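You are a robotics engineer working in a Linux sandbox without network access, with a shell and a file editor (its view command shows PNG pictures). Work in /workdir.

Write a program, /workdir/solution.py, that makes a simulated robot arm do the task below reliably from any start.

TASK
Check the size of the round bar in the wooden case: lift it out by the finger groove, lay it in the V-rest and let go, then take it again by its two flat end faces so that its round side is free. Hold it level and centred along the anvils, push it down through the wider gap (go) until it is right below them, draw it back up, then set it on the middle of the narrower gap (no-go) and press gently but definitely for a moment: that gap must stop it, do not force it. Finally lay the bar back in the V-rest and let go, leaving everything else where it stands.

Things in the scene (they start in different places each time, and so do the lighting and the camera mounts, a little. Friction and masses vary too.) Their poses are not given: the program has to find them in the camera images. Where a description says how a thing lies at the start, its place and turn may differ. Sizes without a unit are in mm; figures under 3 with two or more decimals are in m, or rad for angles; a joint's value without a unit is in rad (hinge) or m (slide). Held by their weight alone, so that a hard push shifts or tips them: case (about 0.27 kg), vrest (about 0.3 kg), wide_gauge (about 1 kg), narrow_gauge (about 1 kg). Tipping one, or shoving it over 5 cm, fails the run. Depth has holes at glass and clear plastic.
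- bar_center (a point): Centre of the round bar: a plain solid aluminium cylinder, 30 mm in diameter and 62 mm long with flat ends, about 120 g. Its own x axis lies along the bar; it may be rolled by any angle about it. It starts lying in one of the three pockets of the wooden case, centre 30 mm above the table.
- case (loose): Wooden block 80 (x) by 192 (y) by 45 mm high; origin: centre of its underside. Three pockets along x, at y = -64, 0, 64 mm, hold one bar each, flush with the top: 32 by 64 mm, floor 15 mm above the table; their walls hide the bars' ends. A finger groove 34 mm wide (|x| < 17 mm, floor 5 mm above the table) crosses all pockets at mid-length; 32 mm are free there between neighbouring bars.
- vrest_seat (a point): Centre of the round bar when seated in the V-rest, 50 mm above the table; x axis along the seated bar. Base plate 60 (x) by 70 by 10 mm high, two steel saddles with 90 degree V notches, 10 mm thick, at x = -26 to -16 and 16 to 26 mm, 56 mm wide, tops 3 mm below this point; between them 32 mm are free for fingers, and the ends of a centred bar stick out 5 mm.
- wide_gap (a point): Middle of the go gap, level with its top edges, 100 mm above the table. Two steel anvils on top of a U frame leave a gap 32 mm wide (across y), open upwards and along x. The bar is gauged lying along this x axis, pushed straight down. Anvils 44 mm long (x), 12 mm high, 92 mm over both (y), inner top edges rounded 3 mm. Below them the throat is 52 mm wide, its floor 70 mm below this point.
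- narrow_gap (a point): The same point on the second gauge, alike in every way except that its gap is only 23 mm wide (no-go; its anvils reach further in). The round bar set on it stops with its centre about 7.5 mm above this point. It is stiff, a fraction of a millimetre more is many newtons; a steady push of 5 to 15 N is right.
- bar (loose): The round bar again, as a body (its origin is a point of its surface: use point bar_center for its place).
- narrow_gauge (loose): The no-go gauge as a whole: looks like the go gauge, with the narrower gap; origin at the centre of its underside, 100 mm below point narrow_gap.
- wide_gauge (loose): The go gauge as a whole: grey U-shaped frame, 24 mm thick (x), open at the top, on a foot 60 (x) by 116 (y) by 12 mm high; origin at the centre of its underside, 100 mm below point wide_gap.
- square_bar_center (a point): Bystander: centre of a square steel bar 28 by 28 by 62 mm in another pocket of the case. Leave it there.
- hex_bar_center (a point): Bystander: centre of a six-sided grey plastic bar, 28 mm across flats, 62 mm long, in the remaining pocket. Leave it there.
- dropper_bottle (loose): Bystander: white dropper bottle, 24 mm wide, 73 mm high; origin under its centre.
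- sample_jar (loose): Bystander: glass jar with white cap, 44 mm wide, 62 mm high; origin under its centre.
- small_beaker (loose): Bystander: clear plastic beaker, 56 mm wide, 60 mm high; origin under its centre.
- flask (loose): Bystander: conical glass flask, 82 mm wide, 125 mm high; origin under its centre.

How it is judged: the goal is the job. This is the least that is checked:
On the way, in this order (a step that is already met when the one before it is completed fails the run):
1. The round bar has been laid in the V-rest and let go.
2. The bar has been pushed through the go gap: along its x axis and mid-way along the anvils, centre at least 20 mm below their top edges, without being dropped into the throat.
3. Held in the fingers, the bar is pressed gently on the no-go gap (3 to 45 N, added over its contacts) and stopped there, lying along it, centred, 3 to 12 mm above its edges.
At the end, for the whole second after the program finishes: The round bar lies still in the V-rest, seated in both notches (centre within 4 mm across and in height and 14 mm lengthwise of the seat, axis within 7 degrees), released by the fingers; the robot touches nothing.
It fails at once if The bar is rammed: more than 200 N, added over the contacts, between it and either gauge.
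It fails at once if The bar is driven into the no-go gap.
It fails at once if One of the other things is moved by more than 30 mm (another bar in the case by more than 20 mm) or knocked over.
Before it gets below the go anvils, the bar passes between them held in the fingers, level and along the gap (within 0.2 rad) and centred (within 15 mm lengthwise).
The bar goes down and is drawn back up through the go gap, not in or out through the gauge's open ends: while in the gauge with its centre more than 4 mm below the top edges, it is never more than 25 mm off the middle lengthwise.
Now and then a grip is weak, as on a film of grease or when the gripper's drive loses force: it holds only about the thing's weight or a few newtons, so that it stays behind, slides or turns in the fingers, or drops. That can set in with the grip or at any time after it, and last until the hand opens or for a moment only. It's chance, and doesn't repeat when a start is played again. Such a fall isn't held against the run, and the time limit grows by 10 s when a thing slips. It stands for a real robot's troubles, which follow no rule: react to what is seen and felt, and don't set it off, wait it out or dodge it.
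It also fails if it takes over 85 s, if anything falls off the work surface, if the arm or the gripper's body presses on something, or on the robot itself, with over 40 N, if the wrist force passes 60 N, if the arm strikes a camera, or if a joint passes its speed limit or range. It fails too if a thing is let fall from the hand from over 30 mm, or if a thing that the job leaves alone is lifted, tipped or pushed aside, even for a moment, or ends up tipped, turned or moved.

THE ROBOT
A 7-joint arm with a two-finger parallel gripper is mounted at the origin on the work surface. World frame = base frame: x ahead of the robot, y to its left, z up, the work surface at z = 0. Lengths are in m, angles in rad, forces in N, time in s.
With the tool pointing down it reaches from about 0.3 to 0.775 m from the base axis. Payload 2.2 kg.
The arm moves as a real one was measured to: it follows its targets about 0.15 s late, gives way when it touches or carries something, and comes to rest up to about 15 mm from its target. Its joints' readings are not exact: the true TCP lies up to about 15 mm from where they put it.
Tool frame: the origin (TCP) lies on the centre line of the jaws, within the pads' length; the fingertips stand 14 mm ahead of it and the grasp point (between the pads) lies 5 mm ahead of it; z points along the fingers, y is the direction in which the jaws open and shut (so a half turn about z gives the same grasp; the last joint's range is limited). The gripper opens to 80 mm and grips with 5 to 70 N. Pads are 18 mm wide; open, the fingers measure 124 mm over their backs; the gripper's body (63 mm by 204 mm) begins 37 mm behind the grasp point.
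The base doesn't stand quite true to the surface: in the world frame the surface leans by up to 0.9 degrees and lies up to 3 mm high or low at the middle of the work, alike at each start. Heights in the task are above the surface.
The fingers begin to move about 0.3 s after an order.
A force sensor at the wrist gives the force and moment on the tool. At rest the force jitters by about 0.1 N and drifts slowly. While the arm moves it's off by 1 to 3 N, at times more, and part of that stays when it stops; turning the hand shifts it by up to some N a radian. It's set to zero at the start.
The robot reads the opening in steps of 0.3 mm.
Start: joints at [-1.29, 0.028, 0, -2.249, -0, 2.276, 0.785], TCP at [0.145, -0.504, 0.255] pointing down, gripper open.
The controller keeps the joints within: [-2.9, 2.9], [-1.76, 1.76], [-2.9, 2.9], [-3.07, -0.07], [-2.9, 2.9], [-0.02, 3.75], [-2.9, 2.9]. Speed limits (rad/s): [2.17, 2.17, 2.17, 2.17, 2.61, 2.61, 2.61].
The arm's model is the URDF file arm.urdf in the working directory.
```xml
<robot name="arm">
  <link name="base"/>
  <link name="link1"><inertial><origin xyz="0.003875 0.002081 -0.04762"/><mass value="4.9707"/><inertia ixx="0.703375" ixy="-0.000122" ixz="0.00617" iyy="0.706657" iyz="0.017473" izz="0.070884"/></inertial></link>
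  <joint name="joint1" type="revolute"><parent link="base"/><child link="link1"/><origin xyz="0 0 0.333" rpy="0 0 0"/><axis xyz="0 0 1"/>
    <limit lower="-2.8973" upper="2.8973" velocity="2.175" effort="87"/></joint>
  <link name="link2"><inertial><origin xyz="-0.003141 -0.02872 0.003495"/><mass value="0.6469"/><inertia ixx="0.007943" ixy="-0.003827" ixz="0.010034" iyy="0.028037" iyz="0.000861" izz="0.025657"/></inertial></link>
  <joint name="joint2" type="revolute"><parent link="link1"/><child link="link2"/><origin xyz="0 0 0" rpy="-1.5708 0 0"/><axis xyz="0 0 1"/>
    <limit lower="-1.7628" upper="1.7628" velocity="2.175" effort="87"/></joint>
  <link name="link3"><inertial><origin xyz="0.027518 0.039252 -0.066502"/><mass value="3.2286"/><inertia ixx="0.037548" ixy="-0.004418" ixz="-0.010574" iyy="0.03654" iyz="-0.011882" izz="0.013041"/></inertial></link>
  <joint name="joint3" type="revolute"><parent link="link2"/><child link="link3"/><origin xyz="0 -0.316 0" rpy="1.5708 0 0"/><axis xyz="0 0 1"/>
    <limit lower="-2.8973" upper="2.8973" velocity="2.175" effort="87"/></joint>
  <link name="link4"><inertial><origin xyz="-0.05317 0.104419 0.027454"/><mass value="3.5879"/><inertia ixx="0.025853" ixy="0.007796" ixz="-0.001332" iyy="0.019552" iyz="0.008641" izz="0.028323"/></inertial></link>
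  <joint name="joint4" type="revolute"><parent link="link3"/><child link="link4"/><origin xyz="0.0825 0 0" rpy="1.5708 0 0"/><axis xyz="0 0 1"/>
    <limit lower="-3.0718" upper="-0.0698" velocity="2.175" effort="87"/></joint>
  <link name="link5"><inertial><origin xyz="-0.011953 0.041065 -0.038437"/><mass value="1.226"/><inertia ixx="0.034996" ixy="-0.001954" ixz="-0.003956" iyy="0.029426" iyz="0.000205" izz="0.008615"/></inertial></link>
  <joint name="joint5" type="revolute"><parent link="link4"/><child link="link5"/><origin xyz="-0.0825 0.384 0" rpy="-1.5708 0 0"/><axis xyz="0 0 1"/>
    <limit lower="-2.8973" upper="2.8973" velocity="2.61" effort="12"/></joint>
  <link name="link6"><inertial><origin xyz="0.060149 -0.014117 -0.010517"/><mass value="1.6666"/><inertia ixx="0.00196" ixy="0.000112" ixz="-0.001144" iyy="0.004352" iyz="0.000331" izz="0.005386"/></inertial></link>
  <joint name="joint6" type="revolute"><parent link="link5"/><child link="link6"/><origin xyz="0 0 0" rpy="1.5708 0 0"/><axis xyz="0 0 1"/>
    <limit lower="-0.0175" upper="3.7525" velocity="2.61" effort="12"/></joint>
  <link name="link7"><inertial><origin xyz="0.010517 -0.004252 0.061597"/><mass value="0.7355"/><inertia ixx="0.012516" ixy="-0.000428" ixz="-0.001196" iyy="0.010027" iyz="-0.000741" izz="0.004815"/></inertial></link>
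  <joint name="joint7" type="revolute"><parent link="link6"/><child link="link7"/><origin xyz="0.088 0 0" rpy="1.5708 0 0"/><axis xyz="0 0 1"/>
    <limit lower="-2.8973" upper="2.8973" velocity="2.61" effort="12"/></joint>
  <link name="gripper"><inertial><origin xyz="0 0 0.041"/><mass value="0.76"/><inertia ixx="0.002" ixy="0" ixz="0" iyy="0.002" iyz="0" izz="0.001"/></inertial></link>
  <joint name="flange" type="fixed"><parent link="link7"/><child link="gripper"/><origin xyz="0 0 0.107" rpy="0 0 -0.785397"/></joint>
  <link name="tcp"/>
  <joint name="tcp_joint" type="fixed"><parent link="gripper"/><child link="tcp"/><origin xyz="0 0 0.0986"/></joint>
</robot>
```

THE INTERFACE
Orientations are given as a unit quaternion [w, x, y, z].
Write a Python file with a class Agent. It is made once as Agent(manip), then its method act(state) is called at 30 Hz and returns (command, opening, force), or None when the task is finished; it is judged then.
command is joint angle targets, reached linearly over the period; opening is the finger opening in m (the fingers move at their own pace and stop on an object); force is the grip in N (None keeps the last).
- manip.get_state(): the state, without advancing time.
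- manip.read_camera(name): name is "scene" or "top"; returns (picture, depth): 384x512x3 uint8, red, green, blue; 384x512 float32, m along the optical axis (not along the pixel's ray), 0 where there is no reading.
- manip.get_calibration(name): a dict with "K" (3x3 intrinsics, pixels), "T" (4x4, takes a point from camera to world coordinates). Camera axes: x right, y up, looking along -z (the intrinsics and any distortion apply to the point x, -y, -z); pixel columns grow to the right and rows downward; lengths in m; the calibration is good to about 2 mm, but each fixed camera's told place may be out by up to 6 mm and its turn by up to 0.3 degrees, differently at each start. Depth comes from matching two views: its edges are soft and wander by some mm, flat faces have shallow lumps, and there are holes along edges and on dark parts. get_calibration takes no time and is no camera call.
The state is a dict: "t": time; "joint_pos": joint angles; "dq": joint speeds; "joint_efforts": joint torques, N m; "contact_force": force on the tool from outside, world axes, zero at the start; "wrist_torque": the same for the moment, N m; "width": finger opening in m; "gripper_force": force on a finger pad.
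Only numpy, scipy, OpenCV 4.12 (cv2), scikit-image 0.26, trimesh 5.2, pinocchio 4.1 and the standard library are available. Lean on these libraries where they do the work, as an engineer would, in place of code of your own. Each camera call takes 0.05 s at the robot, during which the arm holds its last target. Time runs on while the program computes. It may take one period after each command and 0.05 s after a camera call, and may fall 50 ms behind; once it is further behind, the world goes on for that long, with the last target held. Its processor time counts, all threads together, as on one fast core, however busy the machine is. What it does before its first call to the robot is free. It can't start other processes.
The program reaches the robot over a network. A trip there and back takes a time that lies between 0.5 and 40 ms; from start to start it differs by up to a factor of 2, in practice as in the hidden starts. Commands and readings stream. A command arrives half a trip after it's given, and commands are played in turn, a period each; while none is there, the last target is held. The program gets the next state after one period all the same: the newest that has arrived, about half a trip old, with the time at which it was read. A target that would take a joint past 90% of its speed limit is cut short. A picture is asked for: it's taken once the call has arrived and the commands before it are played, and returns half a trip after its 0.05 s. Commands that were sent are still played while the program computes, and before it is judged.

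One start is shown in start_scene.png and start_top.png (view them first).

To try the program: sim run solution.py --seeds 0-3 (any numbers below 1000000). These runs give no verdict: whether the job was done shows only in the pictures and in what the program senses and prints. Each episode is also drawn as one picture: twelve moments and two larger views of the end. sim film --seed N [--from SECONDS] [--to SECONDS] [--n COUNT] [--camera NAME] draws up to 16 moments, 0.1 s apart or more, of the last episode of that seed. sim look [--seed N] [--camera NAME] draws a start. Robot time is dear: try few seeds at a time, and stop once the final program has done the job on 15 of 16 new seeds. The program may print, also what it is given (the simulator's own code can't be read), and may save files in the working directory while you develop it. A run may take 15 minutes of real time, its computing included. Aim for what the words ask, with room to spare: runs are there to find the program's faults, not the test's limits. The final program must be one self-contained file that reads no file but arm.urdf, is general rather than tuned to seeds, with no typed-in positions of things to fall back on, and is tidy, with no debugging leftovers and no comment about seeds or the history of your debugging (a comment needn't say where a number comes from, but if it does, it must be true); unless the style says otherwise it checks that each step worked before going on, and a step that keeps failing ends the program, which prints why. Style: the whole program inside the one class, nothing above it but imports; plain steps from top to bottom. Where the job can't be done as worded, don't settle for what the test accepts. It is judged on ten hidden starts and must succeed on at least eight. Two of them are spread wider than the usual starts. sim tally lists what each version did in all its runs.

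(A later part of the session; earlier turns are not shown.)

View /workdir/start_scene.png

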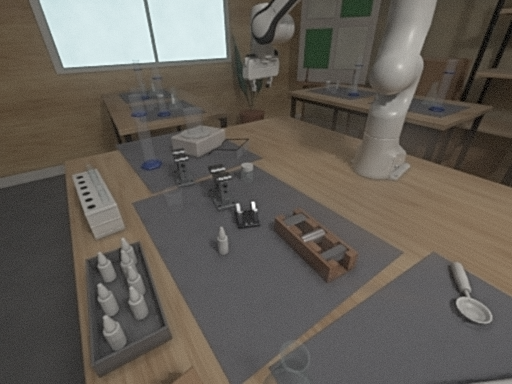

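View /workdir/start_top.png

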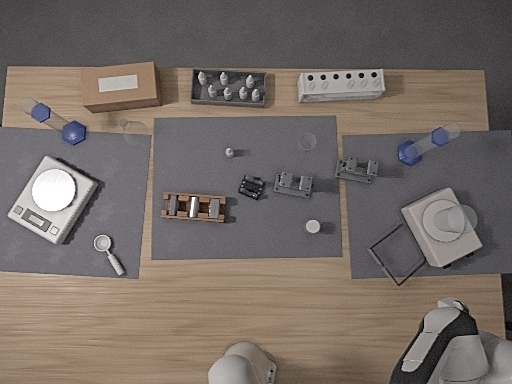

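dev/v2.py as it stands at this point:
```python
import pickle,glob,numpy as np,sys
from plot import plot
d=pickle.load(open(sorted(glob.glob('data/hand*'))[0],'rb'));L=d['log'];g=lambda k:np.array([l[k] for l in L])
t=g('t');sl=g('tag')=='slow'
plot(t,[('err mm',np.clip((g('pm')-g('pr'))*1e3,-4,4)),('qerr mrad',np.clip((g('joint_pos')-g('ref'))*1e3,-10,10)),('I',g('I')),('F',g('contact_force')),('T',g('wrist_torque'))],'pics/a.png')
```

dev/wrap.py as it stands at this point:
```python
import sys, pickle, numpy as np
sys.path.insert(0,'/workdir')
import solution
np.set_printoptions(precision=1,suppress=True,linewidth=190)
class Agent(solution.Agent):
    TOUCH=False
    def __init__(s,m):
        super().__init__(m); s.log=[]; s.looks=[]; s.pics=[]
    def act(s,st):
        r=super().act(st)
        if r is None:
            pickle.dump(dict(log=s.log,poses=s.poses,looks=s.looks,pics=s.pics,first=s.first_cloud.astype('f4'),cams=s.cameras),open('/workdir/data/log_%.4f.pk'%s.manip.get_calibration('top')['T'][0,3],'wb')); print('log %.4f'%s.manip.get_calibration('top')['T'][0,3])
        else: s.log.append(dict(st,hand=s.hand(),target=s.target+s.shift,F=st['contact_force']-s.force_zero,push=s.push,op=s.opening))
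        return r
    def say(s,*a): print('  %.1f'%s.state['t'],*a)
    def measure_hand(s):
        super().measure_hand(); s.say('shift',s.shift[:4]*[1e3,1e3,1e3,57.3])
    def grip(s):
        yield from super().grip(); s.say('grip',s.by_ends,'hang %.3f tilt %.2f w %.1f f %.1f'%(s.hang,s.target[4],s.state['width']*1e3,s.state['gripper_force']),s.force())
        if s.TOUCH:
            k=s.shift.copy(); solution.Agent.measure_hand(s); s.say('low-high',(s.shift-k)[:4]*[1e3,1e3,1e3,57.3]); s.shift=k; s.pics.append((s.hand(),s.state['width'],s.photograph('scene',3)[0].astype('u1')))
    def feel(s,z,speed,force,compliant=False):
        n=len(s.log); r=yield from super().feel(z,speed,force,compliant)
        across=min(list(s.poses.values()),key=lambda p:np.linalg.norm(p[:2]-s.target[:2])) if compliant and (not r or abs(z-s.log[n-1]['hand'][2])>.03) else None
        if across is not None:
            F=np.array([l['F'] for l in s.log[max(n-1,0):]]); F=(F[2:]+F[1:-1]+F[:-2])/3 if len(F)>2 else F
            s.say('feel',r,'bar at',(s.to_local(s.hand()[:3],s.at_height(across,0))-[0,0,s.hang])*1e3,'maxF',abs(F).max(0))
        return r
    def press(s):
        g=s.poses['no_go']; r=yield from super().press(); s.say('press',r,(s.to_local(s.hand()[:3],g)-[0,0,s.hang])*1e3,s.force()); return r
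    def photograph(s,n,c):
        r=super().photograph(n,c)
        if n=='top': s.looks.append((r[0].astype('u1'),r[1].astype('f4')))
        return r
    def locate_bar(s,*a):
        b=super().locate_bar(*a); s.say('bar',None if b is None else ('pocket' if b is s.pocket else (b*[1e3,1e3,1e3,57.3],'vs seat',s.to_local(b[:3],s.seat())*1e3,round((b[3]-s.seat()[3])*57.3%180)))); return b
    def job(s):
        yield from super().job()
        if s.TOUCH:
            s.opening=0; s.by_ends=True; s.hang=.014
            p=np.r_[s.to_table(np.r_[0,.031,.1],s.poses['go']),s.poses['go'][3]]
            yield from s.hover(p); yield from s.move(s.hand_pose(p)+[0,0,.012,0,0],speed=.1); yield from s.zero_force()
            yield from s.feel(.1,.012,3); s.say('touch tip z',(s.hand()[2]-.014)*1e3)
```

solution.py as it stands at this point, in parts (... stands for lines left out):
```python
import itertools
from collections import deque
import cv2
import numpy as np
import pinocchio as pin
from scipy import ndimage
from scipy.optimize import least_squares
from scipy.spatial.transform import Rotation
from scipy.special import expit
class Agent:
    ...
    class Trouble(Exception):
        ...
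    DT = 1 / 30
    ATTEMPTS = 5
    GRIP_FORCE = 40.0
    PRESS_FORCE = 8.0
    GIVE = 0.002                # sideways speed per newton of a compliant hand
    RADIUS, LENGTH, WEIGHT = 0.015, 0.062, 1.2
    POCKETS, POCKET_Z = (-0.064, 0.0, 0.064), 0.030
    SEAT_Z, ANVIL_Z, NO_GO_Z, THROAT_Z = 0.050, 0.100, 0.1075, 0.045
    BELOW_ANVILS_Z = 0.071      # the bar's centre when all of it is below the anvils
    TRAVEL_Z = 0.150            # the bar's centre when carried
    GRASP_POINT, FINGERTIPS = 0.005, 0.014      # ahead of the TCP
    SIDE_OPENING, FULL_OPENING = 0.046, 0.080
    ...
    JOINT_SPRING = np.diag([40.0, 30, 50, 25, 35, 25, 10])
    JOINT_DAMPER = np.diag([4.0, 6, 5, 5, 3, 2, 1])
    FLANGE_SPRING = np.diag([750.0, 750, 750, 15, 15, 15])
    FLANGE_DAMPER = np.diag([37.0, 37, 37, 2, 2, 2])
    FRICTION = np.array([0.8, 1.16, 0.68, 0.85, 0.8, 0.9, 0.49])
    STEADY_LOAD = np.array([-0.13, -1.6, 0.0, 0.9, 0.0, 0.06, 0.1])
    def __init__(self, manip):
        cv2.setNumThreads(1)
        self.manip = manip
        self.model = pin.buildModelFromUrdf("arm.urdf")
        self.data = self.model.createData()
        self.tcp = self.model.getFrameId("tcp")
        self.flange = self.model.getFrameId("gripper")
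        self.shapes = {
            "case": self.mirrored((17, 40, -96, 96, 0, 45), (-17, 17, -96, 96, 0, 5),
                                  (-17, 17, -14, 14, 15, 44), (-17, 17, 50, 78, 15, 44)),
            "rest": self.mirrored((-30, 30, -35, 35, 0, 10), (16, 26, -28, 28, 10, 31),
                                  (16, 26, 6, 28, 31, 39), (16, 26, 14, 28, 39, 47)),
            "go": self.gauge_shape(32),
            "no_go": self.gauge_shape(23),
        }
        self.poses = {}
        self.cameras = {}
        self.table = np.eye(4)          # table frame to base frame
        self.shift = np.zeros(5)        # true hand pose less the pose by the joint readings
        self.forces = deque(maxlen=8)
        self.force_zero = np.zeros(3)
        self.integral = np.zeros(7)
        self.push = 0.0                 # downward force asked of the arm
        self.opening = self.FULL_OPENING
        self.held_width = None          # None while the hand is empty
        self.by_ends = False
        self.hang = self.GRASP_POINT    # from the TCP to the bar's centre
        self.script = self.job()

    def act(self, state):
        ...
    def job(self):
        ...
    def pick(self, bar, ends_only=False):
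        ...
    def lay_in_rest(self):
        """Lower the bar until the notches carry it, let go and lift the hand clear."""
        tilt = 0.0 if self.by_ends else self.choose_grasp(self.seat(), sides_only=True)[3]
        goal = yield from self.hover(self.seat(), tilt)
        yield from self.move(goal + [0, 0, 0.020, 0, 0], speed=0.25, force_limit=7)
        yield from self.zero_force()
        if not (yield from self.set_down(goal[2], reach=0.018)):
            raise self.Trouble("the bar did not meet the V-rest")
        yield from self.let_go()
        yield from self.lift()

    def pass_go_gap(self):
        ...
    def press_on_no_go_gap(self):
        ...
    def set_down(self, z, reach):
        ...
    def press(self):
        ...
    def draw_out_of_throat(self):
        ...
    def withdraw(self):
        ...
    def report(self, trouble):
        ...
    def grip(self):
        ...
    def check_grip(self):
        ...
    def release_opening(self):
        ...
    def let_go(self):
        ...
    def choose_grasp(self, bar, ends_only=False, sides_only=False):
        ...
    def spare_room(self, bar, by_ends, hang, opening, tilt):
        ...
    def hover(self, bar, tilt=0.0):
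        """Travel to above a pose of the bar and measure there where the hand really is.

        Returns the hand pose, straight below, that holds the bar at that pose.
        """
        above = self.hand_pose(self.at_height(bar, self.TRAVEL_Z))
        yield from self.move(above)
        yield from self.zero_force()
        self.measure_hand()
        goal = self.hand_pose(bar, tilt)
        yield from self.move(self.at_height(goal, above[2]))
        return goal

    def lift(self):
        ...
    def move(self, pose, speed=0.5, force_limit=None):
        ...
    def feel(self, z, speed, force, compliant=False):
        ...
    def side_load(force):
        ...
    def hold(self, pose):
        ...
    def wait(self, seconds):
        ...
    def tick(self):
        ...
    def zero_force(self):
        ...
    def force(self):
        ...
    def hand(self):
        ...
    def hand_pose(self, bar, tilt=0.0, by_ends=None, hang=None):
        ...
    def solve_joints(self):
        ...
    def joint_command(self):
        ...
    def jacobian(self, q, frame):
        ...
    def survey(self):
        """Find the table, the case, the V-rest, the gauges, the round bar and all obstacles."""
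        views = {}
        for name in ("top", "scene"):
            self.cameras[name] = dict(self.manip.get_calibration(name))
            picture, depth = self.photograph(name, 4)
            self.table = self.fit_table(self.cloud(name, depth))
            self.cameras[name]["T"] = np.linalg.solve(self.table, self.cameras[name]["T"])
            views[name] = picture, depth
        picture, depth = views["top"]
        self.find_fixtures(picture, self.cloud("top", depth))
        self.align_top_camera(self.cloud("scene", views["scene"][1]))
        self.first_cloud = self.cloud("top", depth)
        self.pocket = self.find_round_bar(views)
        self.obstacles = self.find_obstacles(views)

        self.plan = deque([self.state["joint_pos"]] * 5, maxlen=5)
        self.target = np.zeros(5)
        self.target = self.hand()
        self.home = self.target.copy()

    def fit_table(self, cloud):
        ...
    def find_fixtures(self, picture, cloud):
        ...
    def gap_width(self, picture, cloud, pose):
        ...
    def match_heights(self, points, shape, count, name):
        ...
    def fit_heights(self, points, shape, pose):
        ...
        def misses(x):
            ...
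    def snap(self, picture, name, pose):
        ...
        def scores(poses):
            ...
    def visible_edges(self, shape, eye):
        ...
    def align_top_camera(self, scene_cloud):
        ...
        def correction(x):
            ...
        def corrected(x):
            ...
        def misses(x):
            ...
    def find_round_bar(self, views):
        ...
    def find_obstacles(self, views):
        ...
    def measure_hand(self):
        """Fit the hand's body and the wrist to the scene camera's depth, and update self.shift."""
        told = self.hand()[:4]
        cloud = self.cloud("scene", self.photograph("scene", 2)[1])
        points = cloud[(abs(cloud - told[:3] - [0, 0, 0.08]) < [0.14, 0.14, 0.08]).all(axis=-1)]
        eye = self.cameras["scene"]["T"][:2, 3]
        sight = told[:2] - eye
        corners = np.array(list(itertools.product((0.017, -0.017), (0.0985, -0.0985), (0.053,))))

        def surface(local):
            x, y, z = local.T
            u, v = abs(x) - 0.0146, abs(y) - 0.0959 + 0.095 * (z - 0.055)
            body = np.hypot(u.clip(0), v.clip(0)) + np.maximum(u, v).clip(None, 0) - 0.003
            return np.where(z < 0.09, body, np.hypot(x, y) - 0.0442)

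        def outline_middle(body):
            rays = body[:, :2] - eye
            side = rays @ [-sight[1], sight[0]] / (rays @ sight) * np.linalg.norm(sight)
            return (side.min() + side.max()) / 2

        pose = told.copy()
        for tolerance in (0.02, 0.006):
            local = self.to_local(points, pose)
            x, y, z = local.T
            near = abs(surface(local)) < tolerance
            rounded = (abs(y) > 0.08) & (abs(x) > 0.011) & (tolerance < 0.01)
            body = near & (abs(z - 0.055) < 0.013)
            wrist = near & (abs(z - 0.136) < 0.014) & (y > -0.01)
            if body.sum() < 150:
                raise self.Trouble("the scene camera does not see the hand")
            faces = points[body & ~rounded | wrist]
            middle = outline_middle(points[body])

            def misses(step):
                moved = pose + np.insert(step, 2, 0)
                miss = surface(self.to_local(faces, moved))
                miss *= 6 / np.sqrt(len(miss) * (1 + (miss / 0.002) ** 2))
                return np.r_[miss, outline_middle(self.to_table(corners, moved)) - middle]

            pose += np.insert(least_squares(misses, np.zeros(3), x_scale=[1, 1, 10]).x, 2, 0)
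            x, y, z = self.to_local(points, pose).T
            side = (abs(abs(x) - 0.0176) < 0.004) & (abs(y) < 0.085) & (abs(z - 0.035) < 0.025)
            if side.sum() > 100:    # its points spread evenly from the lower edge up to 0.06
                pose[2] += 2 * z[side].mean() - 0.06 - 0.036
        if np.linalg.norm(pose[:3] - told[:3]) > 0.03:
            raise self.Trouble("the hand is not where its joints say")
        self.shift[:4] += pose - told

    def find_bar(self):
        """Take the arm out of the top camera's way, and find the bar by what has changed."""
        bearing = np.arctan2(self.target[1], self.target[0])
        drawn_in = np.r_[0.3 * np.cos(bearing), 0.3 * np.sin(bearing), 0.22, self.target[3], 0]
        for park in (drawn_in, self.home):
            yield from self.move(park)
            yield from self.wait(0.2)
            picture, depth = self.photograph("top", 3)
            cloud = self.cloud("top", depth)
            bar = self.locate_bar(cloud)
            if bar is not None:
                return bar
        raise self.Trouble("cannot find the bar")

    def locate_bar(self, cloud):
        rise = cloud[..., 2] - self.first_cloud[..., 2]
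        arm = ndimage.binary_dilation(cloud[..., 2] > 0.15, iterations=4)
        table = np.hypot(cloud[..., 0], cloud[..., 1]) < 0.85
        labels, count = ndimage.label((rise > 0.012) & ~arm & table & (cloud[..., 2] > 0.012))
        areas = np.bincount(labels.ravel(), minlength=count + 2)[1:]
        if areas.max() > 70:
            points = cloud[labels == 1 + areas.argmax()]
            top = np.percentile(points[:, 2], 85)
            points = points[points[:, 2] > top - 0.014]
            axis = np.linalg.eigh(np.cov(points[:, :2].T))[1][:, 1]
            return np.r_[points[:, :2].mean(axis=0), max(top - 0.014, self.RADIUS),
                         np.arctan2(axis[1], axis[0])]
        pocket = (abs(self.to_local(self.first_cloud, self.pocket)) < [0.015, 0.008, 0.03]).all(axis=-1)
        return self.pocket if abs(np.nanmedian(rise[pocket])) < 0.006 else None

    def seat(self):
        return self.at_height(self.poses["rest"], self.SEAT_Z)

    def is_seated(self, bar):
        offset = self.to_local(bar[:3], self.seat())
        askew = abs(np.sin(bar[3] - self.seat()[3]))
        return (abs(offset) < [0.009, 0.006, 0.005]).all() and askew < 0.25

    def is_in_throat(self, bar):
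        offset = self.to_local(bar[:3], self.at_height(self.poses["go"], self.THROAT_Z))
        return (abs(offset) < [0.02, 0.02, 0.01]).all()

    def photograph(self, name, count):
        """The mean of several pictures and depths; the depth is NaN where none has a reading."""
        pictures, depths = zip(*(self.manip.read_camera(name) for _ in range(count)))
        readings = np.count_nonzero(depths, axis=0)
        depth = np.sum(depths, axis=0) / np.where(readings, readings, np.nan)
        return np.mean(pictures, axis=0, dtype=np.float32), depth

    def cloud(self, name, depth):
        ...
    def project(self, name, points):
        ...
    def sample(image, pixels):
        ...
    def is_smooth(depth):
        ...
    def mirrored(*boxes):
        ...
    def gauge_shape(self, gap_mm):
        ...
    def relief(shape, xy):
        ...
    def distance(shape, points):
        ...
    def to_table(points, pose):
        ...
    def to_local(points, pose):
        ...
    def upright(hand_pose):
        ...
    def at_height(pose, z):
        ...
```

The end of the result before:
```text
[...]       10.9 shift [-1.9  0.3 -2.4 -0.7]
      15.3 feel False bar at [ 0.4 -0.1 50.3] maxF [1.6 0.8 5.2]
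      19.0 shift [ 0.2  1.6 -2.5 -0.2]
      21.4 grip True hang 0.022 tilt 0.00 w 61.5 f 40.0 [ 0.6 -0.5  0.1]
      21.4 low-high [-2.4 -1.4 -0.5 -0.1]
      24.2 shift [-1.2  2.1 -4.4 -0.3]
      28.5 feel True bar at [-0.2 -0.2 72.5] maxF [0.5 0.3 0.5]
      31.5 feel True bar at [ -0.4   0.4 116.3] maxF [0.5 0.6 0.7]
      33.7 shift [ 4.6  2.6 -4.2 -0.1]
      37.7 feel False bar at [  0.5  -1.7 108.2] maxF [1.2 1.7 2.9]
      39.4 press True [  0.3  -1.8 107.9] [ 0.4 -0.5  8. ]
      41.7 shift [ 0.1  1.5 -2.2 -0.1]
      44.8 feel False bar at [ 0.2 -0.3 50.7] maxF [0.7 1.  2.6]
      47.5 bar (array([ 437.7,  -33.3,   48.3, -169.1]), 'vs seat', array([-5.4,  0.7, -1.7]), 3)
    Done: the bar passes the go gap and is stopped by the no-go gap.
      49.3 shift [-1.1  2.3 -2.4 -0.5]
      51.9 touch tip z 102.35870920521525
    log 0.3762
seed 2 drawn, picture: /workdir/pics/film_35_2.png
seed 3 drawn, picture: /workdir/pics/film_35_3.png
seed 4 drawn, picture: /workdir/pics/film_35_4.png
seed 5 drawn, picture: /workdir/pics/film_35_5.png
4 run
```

```bash
cd /workdir; cat > dev/t5.py <<'E'
import sys,glob,pickle,time; sys.path.insert(0,'.')
import numpy as np, cv2
from solution import Agent
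a=Agent(None); rows=[]
for k in('0.3777','0.3907','0.3673','0.3762'):
    d=pickle.load(open(f'data/log_{k}.pk','rb')); a.cameras=d['cams']; r=[]
    h,w,im=d['pics'][1]; c=np.round(a.project('scene',h[:3]+[0,0,.01])); Z=7
    I=cv2.resize(cv2.getRectSubPix(im[...,::-1].copy(),(101,61),tuple(c)),None,fx=Z,fy=Z,interpolation=cv2.INTER_CUBIC)
    def L(P,pose,col): cv2.polylines(I,[((a.project('scene',a.to_table(np.array(P),pose))-c+[50.5,30.5])*Z-.5).round().astype(np.int32)],False,col,1)
    L([[.0176,-.096,.085],[.0176,-.101,.033],[.0176,.101,.033],[.0176,.096,.085]],h[:4],(0,0,255))
    for s in(1,-1):
        L([[.009,s*.031,.004],[.009,s*.031,-.014],[.009,s*.046,-.014],[.009,s*.046,.004]],h[:4],(0,255,0))
        t=np.linspace(0,6.3,30); L(np.c_[0*t+s*.031,.015*np.cos(t),.05+.015*np.sin(t)],d['poses']['rest'],(255,0,0))
    L([[.03,.035,.01],[.03,-.035,.01],[-.03,-.035,.01],[-.03,.035,.01],[.03,.035,.01]],d['poses']['rest'],(0,255,255))
    im=d['looks'][-1][0].astype('f4'); x,y=np.mgrid[.0427:-.0427:427j,.04:-.04:400j]
    T=a.sample(im,a.project('top',a.to_table(np.stack([x,y,0*x+.065],-1),d['poses']['rest'])))[...,::-1].clip(0,255).astype('u1'); cv2.rectangle(T,(125,213-155),(275,213+155),(0,255,0))
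    rows.append(np.hstack([I,T]))
cv2.imwrite('pics/a.png',np.vstack(rows))
E
python dev/t5.py
```

View /workdir/pics/a.png

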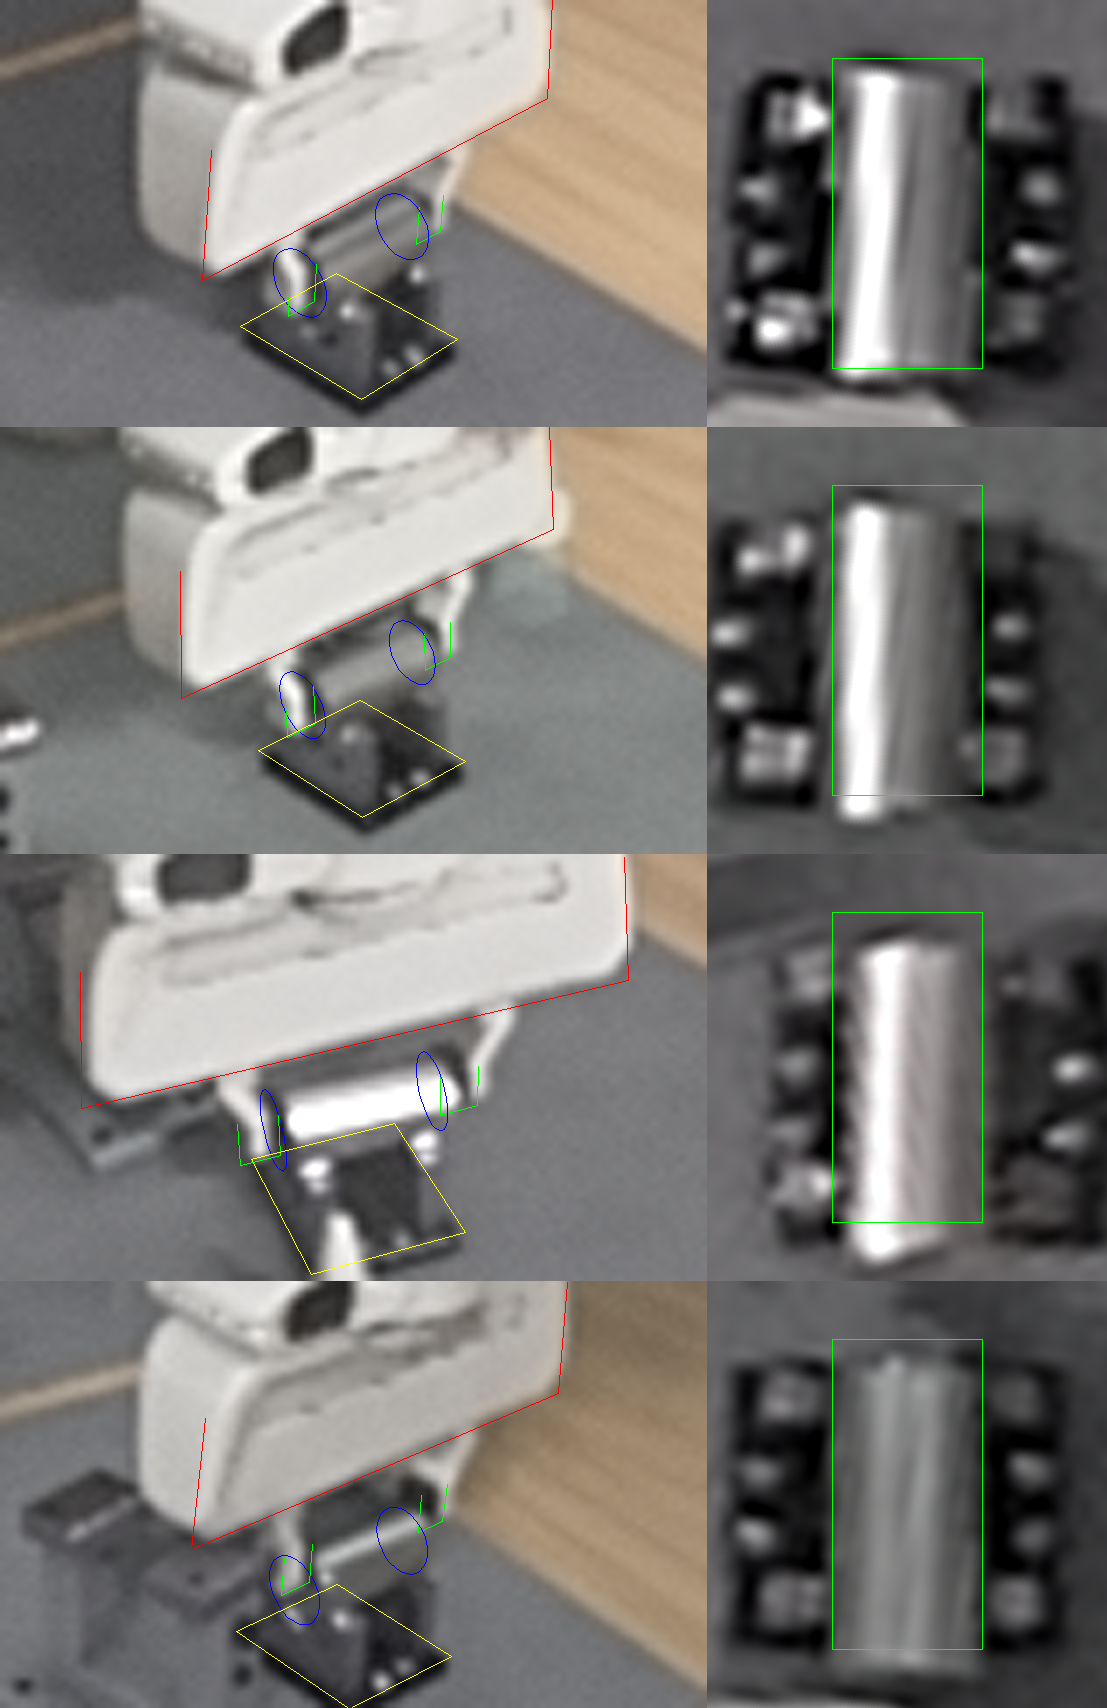

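```bash
cd /workdir; cat > dev/t6.py <<'E'
import sys,glob,pickle,time; sys.path.insert(0,'.')
import numpy as np
from solution import Agent
np.set_printoptions(precision=1,suppress=True,linewidth=190)
class Fake:
    i=0
    def read_camera(s,n): s.i+=1; return s.fr[s.i%2]
R=[]
for fn in sorted(glob.glob('data/hand*')):
    d=pickle.load(open(fn,'rb')); a=Agent(Fake()); a.cameras=d['cal']; r=[]
    for s in d['shots'][1:]:
        a.manip.fr=s['scene']; a.state=s['st']; a.target=np.zeros(5); a.shift[:]=0; a.measure_hand(); r.append(a.shift[:4]*[1e3,1e3,1e3,57.3])
    R.append(r)
print(np.hstack(R))
E
python dev/t6.py; python - <<'E'
s=open('solution.py').read()
def rep(a,b):
    global s
    assert s.count(a)==1,a
    s=s.replace(a,b)
rep('''        eye = self.cameras["scene"]["T"][:2, 3]
        sight = told[:2] - eye
''','''        eye = self.cameras["scene"]["T"][:3, 3]
        sight = (told - np.r_[eye, 0])[:2]
''')
rep('rays = body[:, :2] - eye\n','rays = (body - eye)[:, :2]\n')
rep('''            middle = outline_middle(points[body])
''','''            middle = outline_middle(points[(abs(z - 0.05) < 0.01) & (surface(local) < 0.04)])
''')
open('solution.py','w').write(s)
E
python dev/t6.py
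```

```text
[[-7.   1.3 -5.6 -0.7 -1.8  0.7 -6.1 -0.6 -1.   3.5 -1.  -0.5]
 [-7.4  1.  -2.9 -1.  -2.1  0.7 -5.2 -0.7  0.1  2.7  0.7 -0.4]
 [-7.7  1.  -5.  -0.5 -2.3  0.4 -6.6 -0.5 -0.5  3.1 -2.  -0.5]
 [-6.3  1.3 -5.4 -0.6 -1.8  0.7 -6.1 -0.5 -2.   3.4 -2.  -0.4]
 [-8.1  2.  -4.3 -1.4 -2.5  1.5 -7.  -1.  -0.2  3.6 -1.3 -1. ]
 [-5.7  2.7 -8.5 -0.6  2.   2.7 -6.2 -0.5  3.4  8.1 -4.2  0.1]
 [-5.5  1.9 -7.  -0.5 -0.   1.5 -7.  -0.7  2.6  6.3 -3.3 -0.1]
 [-8.2  1.6 -3.8 -0.5 -1.4  2.5 -5.8  0.   2.   5.9 -1.4 -0.6]
 [-8.   1.  -4.8 -0.6 -2.2  0.  -7.3 -0.6 -0.7  0.8 -1.6 -0. ]
 [-7.6  1.6 -5.8 -0.4 -2.4  1.3 -8.4 -0.4 -2.   3.  -2.7 -0.2]]
[[-7.   1.3 -5.5 -0.7 -1.8  0.7 -6.2 -0.6 -1.   3.5 -0.9 -0.5]
 [-7.2  0.8 -2.7 -0.8 -2.1  0.7 -5.2 -0.7  0.1  2.7  0.7 -0.4]
 [-7.7  1.  -5.  -0.5 -2.4  0.5 -6.6 -0.5 -0.4  3.  -2.  -0.5]
 [-6.4  1.3 -5.4 -0.6 -1.8  0.7 -6.1 -0.5 -1.8  3.4 -2.  -0.3]
 [-7.9  1.8 -4.4 -1.4 -2.5  1.4 -6.8 -1.  -0.3  3.8 -2.2 -1. ]
 [-5.2  2.7 -8.5 -0.6  1.   2.7 -6.3 -0.4  3.5  8.1 -4.2  0.1]
 [-5.7  1.9 -6.9 -0.5 -0.   1.5 -7.  -0.7  1.9  6.4 -3.3 -0.1]
 [-7.9  1.6 -3.9 -0.5 -1.4  2.5 -5.8  0.   2.1  5.9 -1.4 -0.5]
 [-7.9  0.9 -4.8 -0.5 -2.2  0.  -7.3 -0.6 -0.7  0.8 -1.5 -0. ]
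 [-7.7  1.7 -5.9 -0.4 -2.4  1.1 -8.3 -0.4 -2.   2.9 -2.7 -0.2]]
```

```bash
cd /workdir; python - <<'E'
s=open('solution.py').read()
def rep(a,b):
    global s
    assert s.count(a)==1,a
    s=s.replace(a,b)
rep('''        eye = self.cameras["scene"]["T"][:3, 3]
        sight = (told - np.r_[eye, 0])[:2]
''','''        eye = self.cameras["scene"]["T"][:2, 3]
        sight = told[:2] - eye
        end_in_view = abs(np.sin(np.arctan2(sight[1], sight[0]) - told[3])) > 0.5
''')
rep('rays = (body - eye)[:, :2]\n','rays = body[:, :2] - eye\n')
rep('outline_middle(points[(abs(z - 0.05) < 0.01) & (surface(local) < 0.04)])','outline_middle(points[body])')
rep('rounded = (abs(y) > 0.08) & (abs(x) > 0.011) & (tolerance < 0.01)','rounded = (abs(y) > 0.07) & ((abs(x) > 0.011) & (tolerance < 0.01) | (not end_in_view))')
open('solution.py','w').write(s)
E
python dev/t6.py
```

```text
[[-6.9  1.2 -5.5 -0.8 -1.8  0.7 -6.1 -0.4 -0.9  3.5 -1.1 -0.5]
 [-7.3  1.  -2.9 -1.  -2.   0.7 -5.2 -0.5  0.1  2.7  0.7 -0.4]
 [-7.6  0.8 -5.1 -0.5 -2.2  0.3 -6.6 -0.4 -0.4  3.  -2.  -0.6]
 [-6.3  1.2 -5.5 -0.6 -1.8  0.6 -6.1 -0.5 -2.   3.4 -1.8 -0.5]
 [-8.   1.9 -4.3 -1.4 -2.5  1.5 -7.  -0.8 -0.2  3.6 -1.3 -0.9]
 [-5.4  2.6 -8.4 -0.5  2.6  2.9 -6.  -0.7  3.7  7.9 -4.1  0.1]
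 [-5.1  1.7 -7.  -0.7  0.1  1.4 -7.1 -0.7  2.7  6.2 -3.4  0.1]
 [-8.1  1.6 -3.9 -0.8 -1.4  2.4 -5.8  0.2  2.   5.8 -1.4 -0.7]
 [-7.9  0.9 -4.9 -0.6 -2.2  0.  -7.4 -0.5 -0.7  0.8 -1.6 -0.1]
 [-7.6  1.5 -5.9 -0.3 -2.4  1.3 -8.3 -0.5 -2.   3.  -2.7 -0.1]]
```

```bash
cd /workdir; python - <<'E'
s=open('solution.py').read()
def rep(a,b):
    global s
    assert s.count(a)==1,a
    s=s.replace(a,b)
def between(a,b,new):
    global s
    i=s.index(a); j=s.index(b,i); s=s[:i]+new+s[j:]
rep('''        end_in_view = abs(np.sin(np.arctan2(sight[1], sight[0]) - told[3])) > 0.5
''','')
rep('rounded = (abs(y) > 0.07) & ((abs(x) > 0.011) & (tolerance < 0.01) | (not end_in_view))','rounded = (abs(y) > 0.08) & (abs(x) > 0.011) & (tolerance < 0.01)')
rep('''            raise self.Trouble("the bar did not meet the V-rest")
''','''            raise self.Trouble("the bar did not meet the V-rest")
        if not self.by_ends:    # the jaws centre the bar, so the notches show where the hand is
            across = self.upright(np.r_[self.seat(), 0])[:, 1]
            self.shift[:3] += across * np.clip((goal - self.hand())[:3] @ across, -0.003, 0.003)
''')
rep('''        above = self.hand_pose(self.at_height(bar, self.TRAVEL_Z))
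        yield from self.move(above)
        yield from self.zero_force()
        self.measure_hand()
''','''        above = self.hand_pose(self.at_height(bar, self.TRAVEL_Z))
        yield from self.move(above)
        yield from self.zero_force()
        if np.linalg.norm(bar[:2] - self.measured_at) > 0.02:
            self.measure_hand()
            self.measured_at = bar[:2]
''')
rep('''        self.forces = deque(maxlen=8)
''','''        self.measured_at = np.zeros(2)  # where the shift was last measured
        self.forces = deque(maxlen=8)
''')
rep('''        self.target = self.hand()
        self.home = self.target.copy()
''','''        self.target = self.hand()
''')
between('    def find_bar(self)','    def seat(self)','''    def find_bar(self):
        """Take the arm out of the top camera's way, and find the bar by what has changed."""
        for side in (1, -1) if self.target[1] > 0 else (-1, 1):
            bearing = 0.9 * side
            yaw = self.target[3] + bearing - np.arctan2(self.target[1], self.target[0])
            yield from self.move(np.r_[0.3 * np.cos(bearing), 0.3 * np.sin(bearing), 0.22, yaw, 0])
            bar, picture = self.look_for_bar()
            for _ in range(12):     # a bar outside its pocket and the V-rest may still be rolling
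                if bar is None or bar is self.pocket or self.is_seated(bar):
                    break
                yield from self.wait(0.3)
                earlier, (bar, picture) = bar, self.look_for_bar()
                if bar is not None and np.linalg.norm(bar[:2] - earlier[:2]) < 0.001:
                    self.follow_rest(picture, bar)
                    break
            if bar is not None:
                return bar
        raise self.Trouble("cannot find the bar")

    def look_for_bar(self):
        """The bar's pose, or None if it is not in sight; and the picture."""
        picture, depth = self.photograph("top", 3)
        cloud = self.cloud("top", depth)
        rise = cloud[..., 2] - self.first_cloud[..., 2]
        arm = ndimage.binary_dilation(cloud[..., 2] > 0.15, iterations=4)
        in_reach = np.hypot(cloud[..., 0], cloud[..., 1]) < 0.85
        labels, count = ndimage.label((rise > 0.012) & (cloud[..., 2] > 0.012) & in_reach & ~arm)
        areas = np.bincount(labels.ravel(), minlength=count + 2)[1:]
        if areas.max() > 70:
            points = cloud[labels == 1 + areas.argmax()]
            top = np.percentile(points[:, 2], 85)
            points = points[points[:, 2] > top - 0.014]
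            axis = np.linalg.eigh(np.cov(points[:, :2].T))[1][:, 1]
            height = max(top - 0.013, self.RADIUS)
            return np.r_[points[:, :2].mean(axis=0), height, np.arctan2(axis[1], axis[0])], picture
        pocket = abs(self.to_local(self.first_cloud, self.pocket)) < [0.015, 0.008, 0.03]
        still_there = abs(np.nanmedian(rise[pocket.all(axis=-1)])) < 0.006
        return self.pocket if still_there else None, picture

    def follow_rest(self, picture, bar):
        """The V-rest is light: look again where it stands, in case the falling bar struck it."""
        if np.linalg.norm(bar[:2] - self.poses["rest"][:2]) > 0.04:
            self.poses["rest"] = self.snap(picture, "rest", self.poses["rest"])

''')
rep('[0.009, 0.006, 0.005]','[0.010, 0.007, 0.007]')
open('solution.py','w').write(s)

w=open('dev/wrap.py').read()
w=w.replace("def locate_bar(s,*a):","def look_for_bar(s):").replace("b=super().locate_bar(*a);","b,pic=super().look_for_bar();").replace("57.3%180)))); return b","57.3%180)))); return b,pic")
open('dev/wrap.py','w').write(w)
open('dev/drop.py','w').write('''import sys; sys.path.insert(0,'/workdir/dev')
import wrap, numpy as np
# test only: opens the fingers for a moment to imitate a drop; the phase is chosen by the start
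PLAN={'0.3838':('carry',2,.4),'0.3663':('throat',),'0.3777':('carry',4,.3),'0.3907':('carry',5,.4),'0.3673':('carry',6,.3),'0.3762':('carry',2,1.0)}
class Agent(wrap.Agent):
    n=0; t0=None
    def hover(s,*a):
        s.n+=1; p=PLAN['%.4f'%s.manip.get_calibration('top')['T'][0,3]]
        if p[0]=='carry' and s.n==p[1] and s.t0 is None: s.t0=s.state['t']+p[2]-.3
        return (yield from super().hover(*a))
    def act(s,st):
        r=super().act(st)
        if r is None: return r
        p=PLAN['%.4f'%s.manip.get_calibration('top')['T'][0,3]]
        if p[0]=='throat' and s.n==4 and s.t0 is None and s.hand()[2]<.095: s.t0=st['t']
        if s.t0 is not None and 0<st['t']-s.t0<.3: return r[0],(.07 if s.by_ends else .04),r[2]
        return r
''')
E
sim run dev/drop.py --seeds 0-3
```

```text
seed 0: ran (60.05 s, 1.01 s of it while the program computed)
  peaks (forces smoothed over 0.04 s; joint_speed as a share of its limit): {'wrist_N': 6.64, 'joint_speed': 0.64}
  printed:
      4.9 shift [-6.9 -2.2 -0.7 -0.1]
      7.9 grip False hang 0.005 tilt 0.00 w 29.2 f 40.0 [ 0.3 -0.  -0.2]
    10.6 s: the bar slipped out of the fingers.
      12.2 bar (array([460.9,  59. ,  16.6, 166.5]), 'vs seat', array([ 18.2,  46.7, -33.4]), 175)
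      12.7 bar (array([461.1,  59.1,  16.3, 167.1]), 'vs seat', array([ 18.3,  46.8, -33.7]), 175)
      14.8 shift [-7.7 -1.5 -1.9 -0.5]
      17.8 grip True hang 0.009 tilt 0.00 w 61.8 f 39.9 [-0.  -0.  -0.8]
      20.5 shift [-6.6 -1.4 -0.9 -1.3]
      24.1 feel False bar at [ 0.7 -1.  52.4] maxF [0.9 1.4 2.6]
      28.9 grip True hang 0.009 tilt 0.00 w 61.8 f 39.9 [ 0.4  0.2 -0.4]
      31.6 shift [-6.7  0.4 -3.8 -0.6]
      36.5 feel True bar at [-0.7 -3.8 72.2] maxF [0.6 2.8 1.9]
      39.5 feel True bar at [ -0.5  -4.  116.3] maxF [0.4 0.5 0.7]
      41.3 shift [-5.9  1.8 -5.2 -1.2]
      47.5 feel False bar at [ -0.4  -4.7 108.2] maxF [1.  1.7 3.2]
      49.1 press True [ -0.5  -4.6 107.9] [ 0.4 -0.3  7.8]
      51.5 shift [-7.6 -1.2 -1.4 -1. ]
      55.6 feel False bar at [ 0.5 -0.2 49.9] maxF [1.3 0.7 3.8]
      58.5 bar (array([433.4,  18.5,  49.7, 169.4]), 'vs seat', array([-2.9,  3.1, -0.3]), 178)
    Done: the bar passes the go gap and is stopped by the no-go gap.
    log 0.3838
seed 1: ran (71.0 s, 1.04 s of it while the program computed)
  peaks (forces smoothed over 0.04 s; joint_speed as a share of its limit): {'wrist_N': 2.86, 'joint_speed': 0.64}
  printed:
      5.0 shift [-5.  -1.3 -9.4 -0.6]
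      8.1 grip False hang 0.005 tilt 0.00 w 29.2 f 40.0 [ 0.2  0.  -0.3]
      11.4 shift [-3.3  0.1 -9.8 -0.3]
      15.0 feel False bar at [ 1.  -0.8 50.6] maxF [0.5 1.2 2.6]
      21.3 grip True hang 0.009 tilt 0.00 w 61.8 f 39.9 [ 0.2 -0.1 -0.3]
      24.0 shift [  0.7   2.  -13.3  -0.1]
    28.3 s: the bar slipped out of the fingers.
      30.7 bar (array([ 539.5, -231.6,   46.3,  138.1]), 'vs seat', array([  42.5, -128.8,   -3.7]), 143)
      31.2 bar (array([ 538. , -230.3,   46.8,  119.1]), 'vs seat', array([  40.9, -127.6,   -3.2]), 124)
      31.6 bar (array([ 539.6, -231.4,   46.4,  137.8]), 'vs seat', array([  42.5, -128.6,   -3.6]), 142)
      32.1 bar (array([ 540.3, -231. ,   45.8,  120.6]), 'vs seat', array([  43.2, -128.1,   -4.2]), 125)
      34.2 shift [ -1.2   2.8 -12.   -1.2]
    38.6 s: the fingers closed to 37.0 mm, not on the bar.
      41.1 bar (array([ 540.6, -230.7,   46. ,  128.5]), 'vs seat', array([  46., -129.,   -4.]), 134)
      41.6 bar (array([ 540.1, -230.2,   45.9,  112.3]), 'vs seat', array([  45.4, -128.6,   -4.1]), 118)
    48.0 s: the fingers closed to 36.6 mm, not on the bar.
      50.5 bar (array([ 540. , -230.1,   46.2,  135.8]), 'vs seat', array([  45.3, -128.8,   -3.8]), 141)
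      51.0 bar (array([ 539.9, -229.3,   45.9,  119.7]), 'vs seat', array([  45.1, -128. ,   -4.1]), 125)
    57.4 s: the fingers closed to 36.6 mm, not on the bar.
      59.8 bar (array([ 540.2, -229.2,   45.8,  153.5]), 'vs seat', array([  45.3, -127.7,   -4.2]), 159)
      60.3 bar (array([ 540.5, -230.3,   45.4,  130.6]), 'vs seat', array([  45.6, -128.8,   -4.6]), 136)
      60.8 bar (array([ 541.1, -229.2,   45.6,  117.2]), 'vs seat', array([  46.2, -127.7,   -4.4]), 123)
      61.3 bar (array([ 540.3, -228.4,   45.8,  123.2]), 'vs seat', array([  45.2, -126.9,   -4.2]), 129)
      61.8 bar (array([ 540. , -229.5,   45.2,  138.9]), 'vs seat', array([  45.1, -128.1,   -4.8]), 144)
      62.3 bar (array([ 540.5, -230.3,   45.9,  138.4]), 'vs seat', array([  45.6, -128.8,   -4.1]), 144)
    68.7 s: the fingers closed to 37.0 mm, not on the bar.
    Stopped: the job went wrong 5 times.
    log 0.3663
seed 2: ran (76.09 s, 1.04 s of it while the program computed)
  peaks (forces smoothed over 0.04 s; joint_speed as a share of its limit): {'wrist_N': 7.07, 'joint_speed': 0.64}
  printed:
      5.6 shift [ -7.8   2.4 -10.   -0.5]
      8.7 grip False hang 0.005 tilt 0.00 w 29.2 f 40.0 [ 0.1  0.  -0.3]
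      12.1 shift [ -8.4   0.7 -10.   -1. ]
      15.7 feel False bar at [ 1.  -0.7 48.8] maxF [0.5 1.2 3. ]
      22.0 grip True hang 0.009 tilt 0.00 w 61.8 f 39.9 [ 0.4 -0.7 -0.6]
    24.5 s: the bar slipped out of the fingers.
      26.5 bar (array([ 548.4,  -70.6,   15.3, -173.8]), 'vs seat', array([ 97. , -92.9, -34.7]), 178)
      27.0 bar (array([ 546. ,  -71.3,   15. , -178.8]), 'vs seat', array([ 94.6, -93.2, -35. ]), 173)
      27.5 bar (array([ 547.2,  -71.3,   15. , -174.8]), 'vs seat', array([ 95.7, -93.4, -35. ]), 177)
      27.9 bar (array([ 547.2,  -70.9,   15. , -177.7]), 'vs seat', array([ 95.7, -93. , -35. ]), 174)
      30.3 shift [ -6.7   2.4 -10.7  -0.3]
      33.4 grip False hang 0.005 tilt 0.00 w 29.2 f 39.9 [ 0.   0.  -0.3]
      36.4 shift [ -8.6   0.4 -10.   -1.3]
      40.3 feel False bar at [ 0.7 -0.5 49. ] maxF [0.6 1.2 2.5]
      46.6 grip True hang 0.009 tilt 0.00 w 61.8 f 39.9 [ 0.3 -0.6 -0.8]
      49.4 shift [ -4.6   3.7 -13.6  -0.4]
      53.9 feel True bar at [-0.  -1.4 72.5] maxF [0.6 1.7 1. ]
      56.9 feel True bar at [ -0.2  -0.9 115.6] maxF [0.7 0.7 0.6]
      59.0 shift [ -2.4   5.  -16.7  -0.4]
      62.7 feel False bar at [  0.5  -2.  106.1] maxF [1.1 1.8 3.5]
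      64.4 press True [  0.4  -2.  105.8] [0.4 0.4 8.1]
      66.9 shift [ -7.3   2.3 -10.5  -0.4]
      71.6 feel False bar at [ 0.1  0.6 49.5] maxF [1.8 1.2 6. ]
      74.5 bar (array([ 434.6,   12.6,   48.8, -172.3]), 'vs seat', array([-3.3,  2.6, -1.2]), 2)
    Done: the bar passes the go gap and is stopped by the no-go gap.
    log 0.3777
seed 3: ran (72.93 s, 1.02 s of it while the program computed)
  peaks (forces smoothed over 0.04 s; joint_speed as a share of its limit): {'wrist_N': 6.33, 'joint_speed': 0.64}
  printed:
      4.7 shift [-3.5  2.1 -3.9 -0.3]
      7.7 grip False hang 0.005 tilt 0.00 w 29.2 f 40.0 [-0.  -0.1 -0.6]
      11.0 shift [-2.2  5.2 -4.5 -0.8]
      14.4 feel False bar at [ 0.8 -0.7 49.8] maxF [0.4 1.  2.8]
      20.7 grip True hang 0.009 tilt 0.00 w 61.8 f 40.0 [ 0.3 -0.1 -0.1]
      23.4 shift [ 2.   7.5 -4.  -1.3]
      27.7 feel True bar at [-0.3 -0.2 72.5] maxF [0.4 0.6 0.7]
      30.7 feel True bar at [  0.1  -0.  116.1] maxF [0.5 1.2 0.7]
    32.5 s: the bar slipped out of the fingers.
      34.7 bar (array([ 517.2, -217.8,   15. ,  179.9]), 'vs seat', array([ -17.4, -117.8,  -35. ]), 171)
      35.2 bar (array([ 515.6, -217.8,   15. ,  175.4]), 'vs seat', array([ -18.9, -117.6,  -35. ]), 166)
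      35.6 bar (array([ 517.4, -218.2,   15.6,  175.8]), 'vs seat', array([ -17.3, -118.2,  -34.4]), 167)
      36.1 bar (array([ 515.8, -217.7,   15. ,  175. ]), 'vs seat', array([ -18.7, -117.5,  -35. ]), 166)
      36.6 bar (array([ 515.6, -217.2,   15. ,  177.8]), 'vs seat', array([ -18.9, -116.9,  -35. ]), 169)
      38.8 shift [-0.3  6.8 -4.1  1.3]
      41.9 grip False hang 0.005 tilt 0.08 w 29.2 f 40.0 [-0.   0.1 -0.6]
      44.8 shift [-1.9  5.4 -4.5 -0.3]
      48.2 feel False bar at [ 0.6 -0.9 49.5] maxF [0.4 0.9 2.6]
      54.5 grip True hang 0.009 tilt 0.00 w 61.8 f 39.9 [ 0.1  0.  -0. ]
      57.2 shift [-0.1  8.  -5.9 -0.4]
      60.6 feel False bar at [  0.4  -1.  108.4] maxF [0.7 1.3 2.9]
      62.4 press True [  0.2  -1.  108. ] [ 0.5 -0.5  7.8]
      64.4 shift [-1.   7.3 -3.8 -1.1]
      68.5 feel False bar at [ 0.2 -0.  50.7] maxF [1.5 0.9 4. ]
      71.4 bar (array([ 509.7,  -95.5,   50.4, -171.5]), 'vs seat', array([-5.3,  3. ,  0.4]), 179)
    Done: the bar passes the go gap and is stopped by the no-go gap.
    log 0.3907
seed 0 drawn, picture: /workdir/pics/film_39_0.png
seed 1 drawn, picture: /workdir/pics/film_39_1.png
seed 2 drawn, picture: /workdir/pics/film_39_2.png
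seed 3 drawn, picture: /workdir/pics/film_39_3.png
4 run
```

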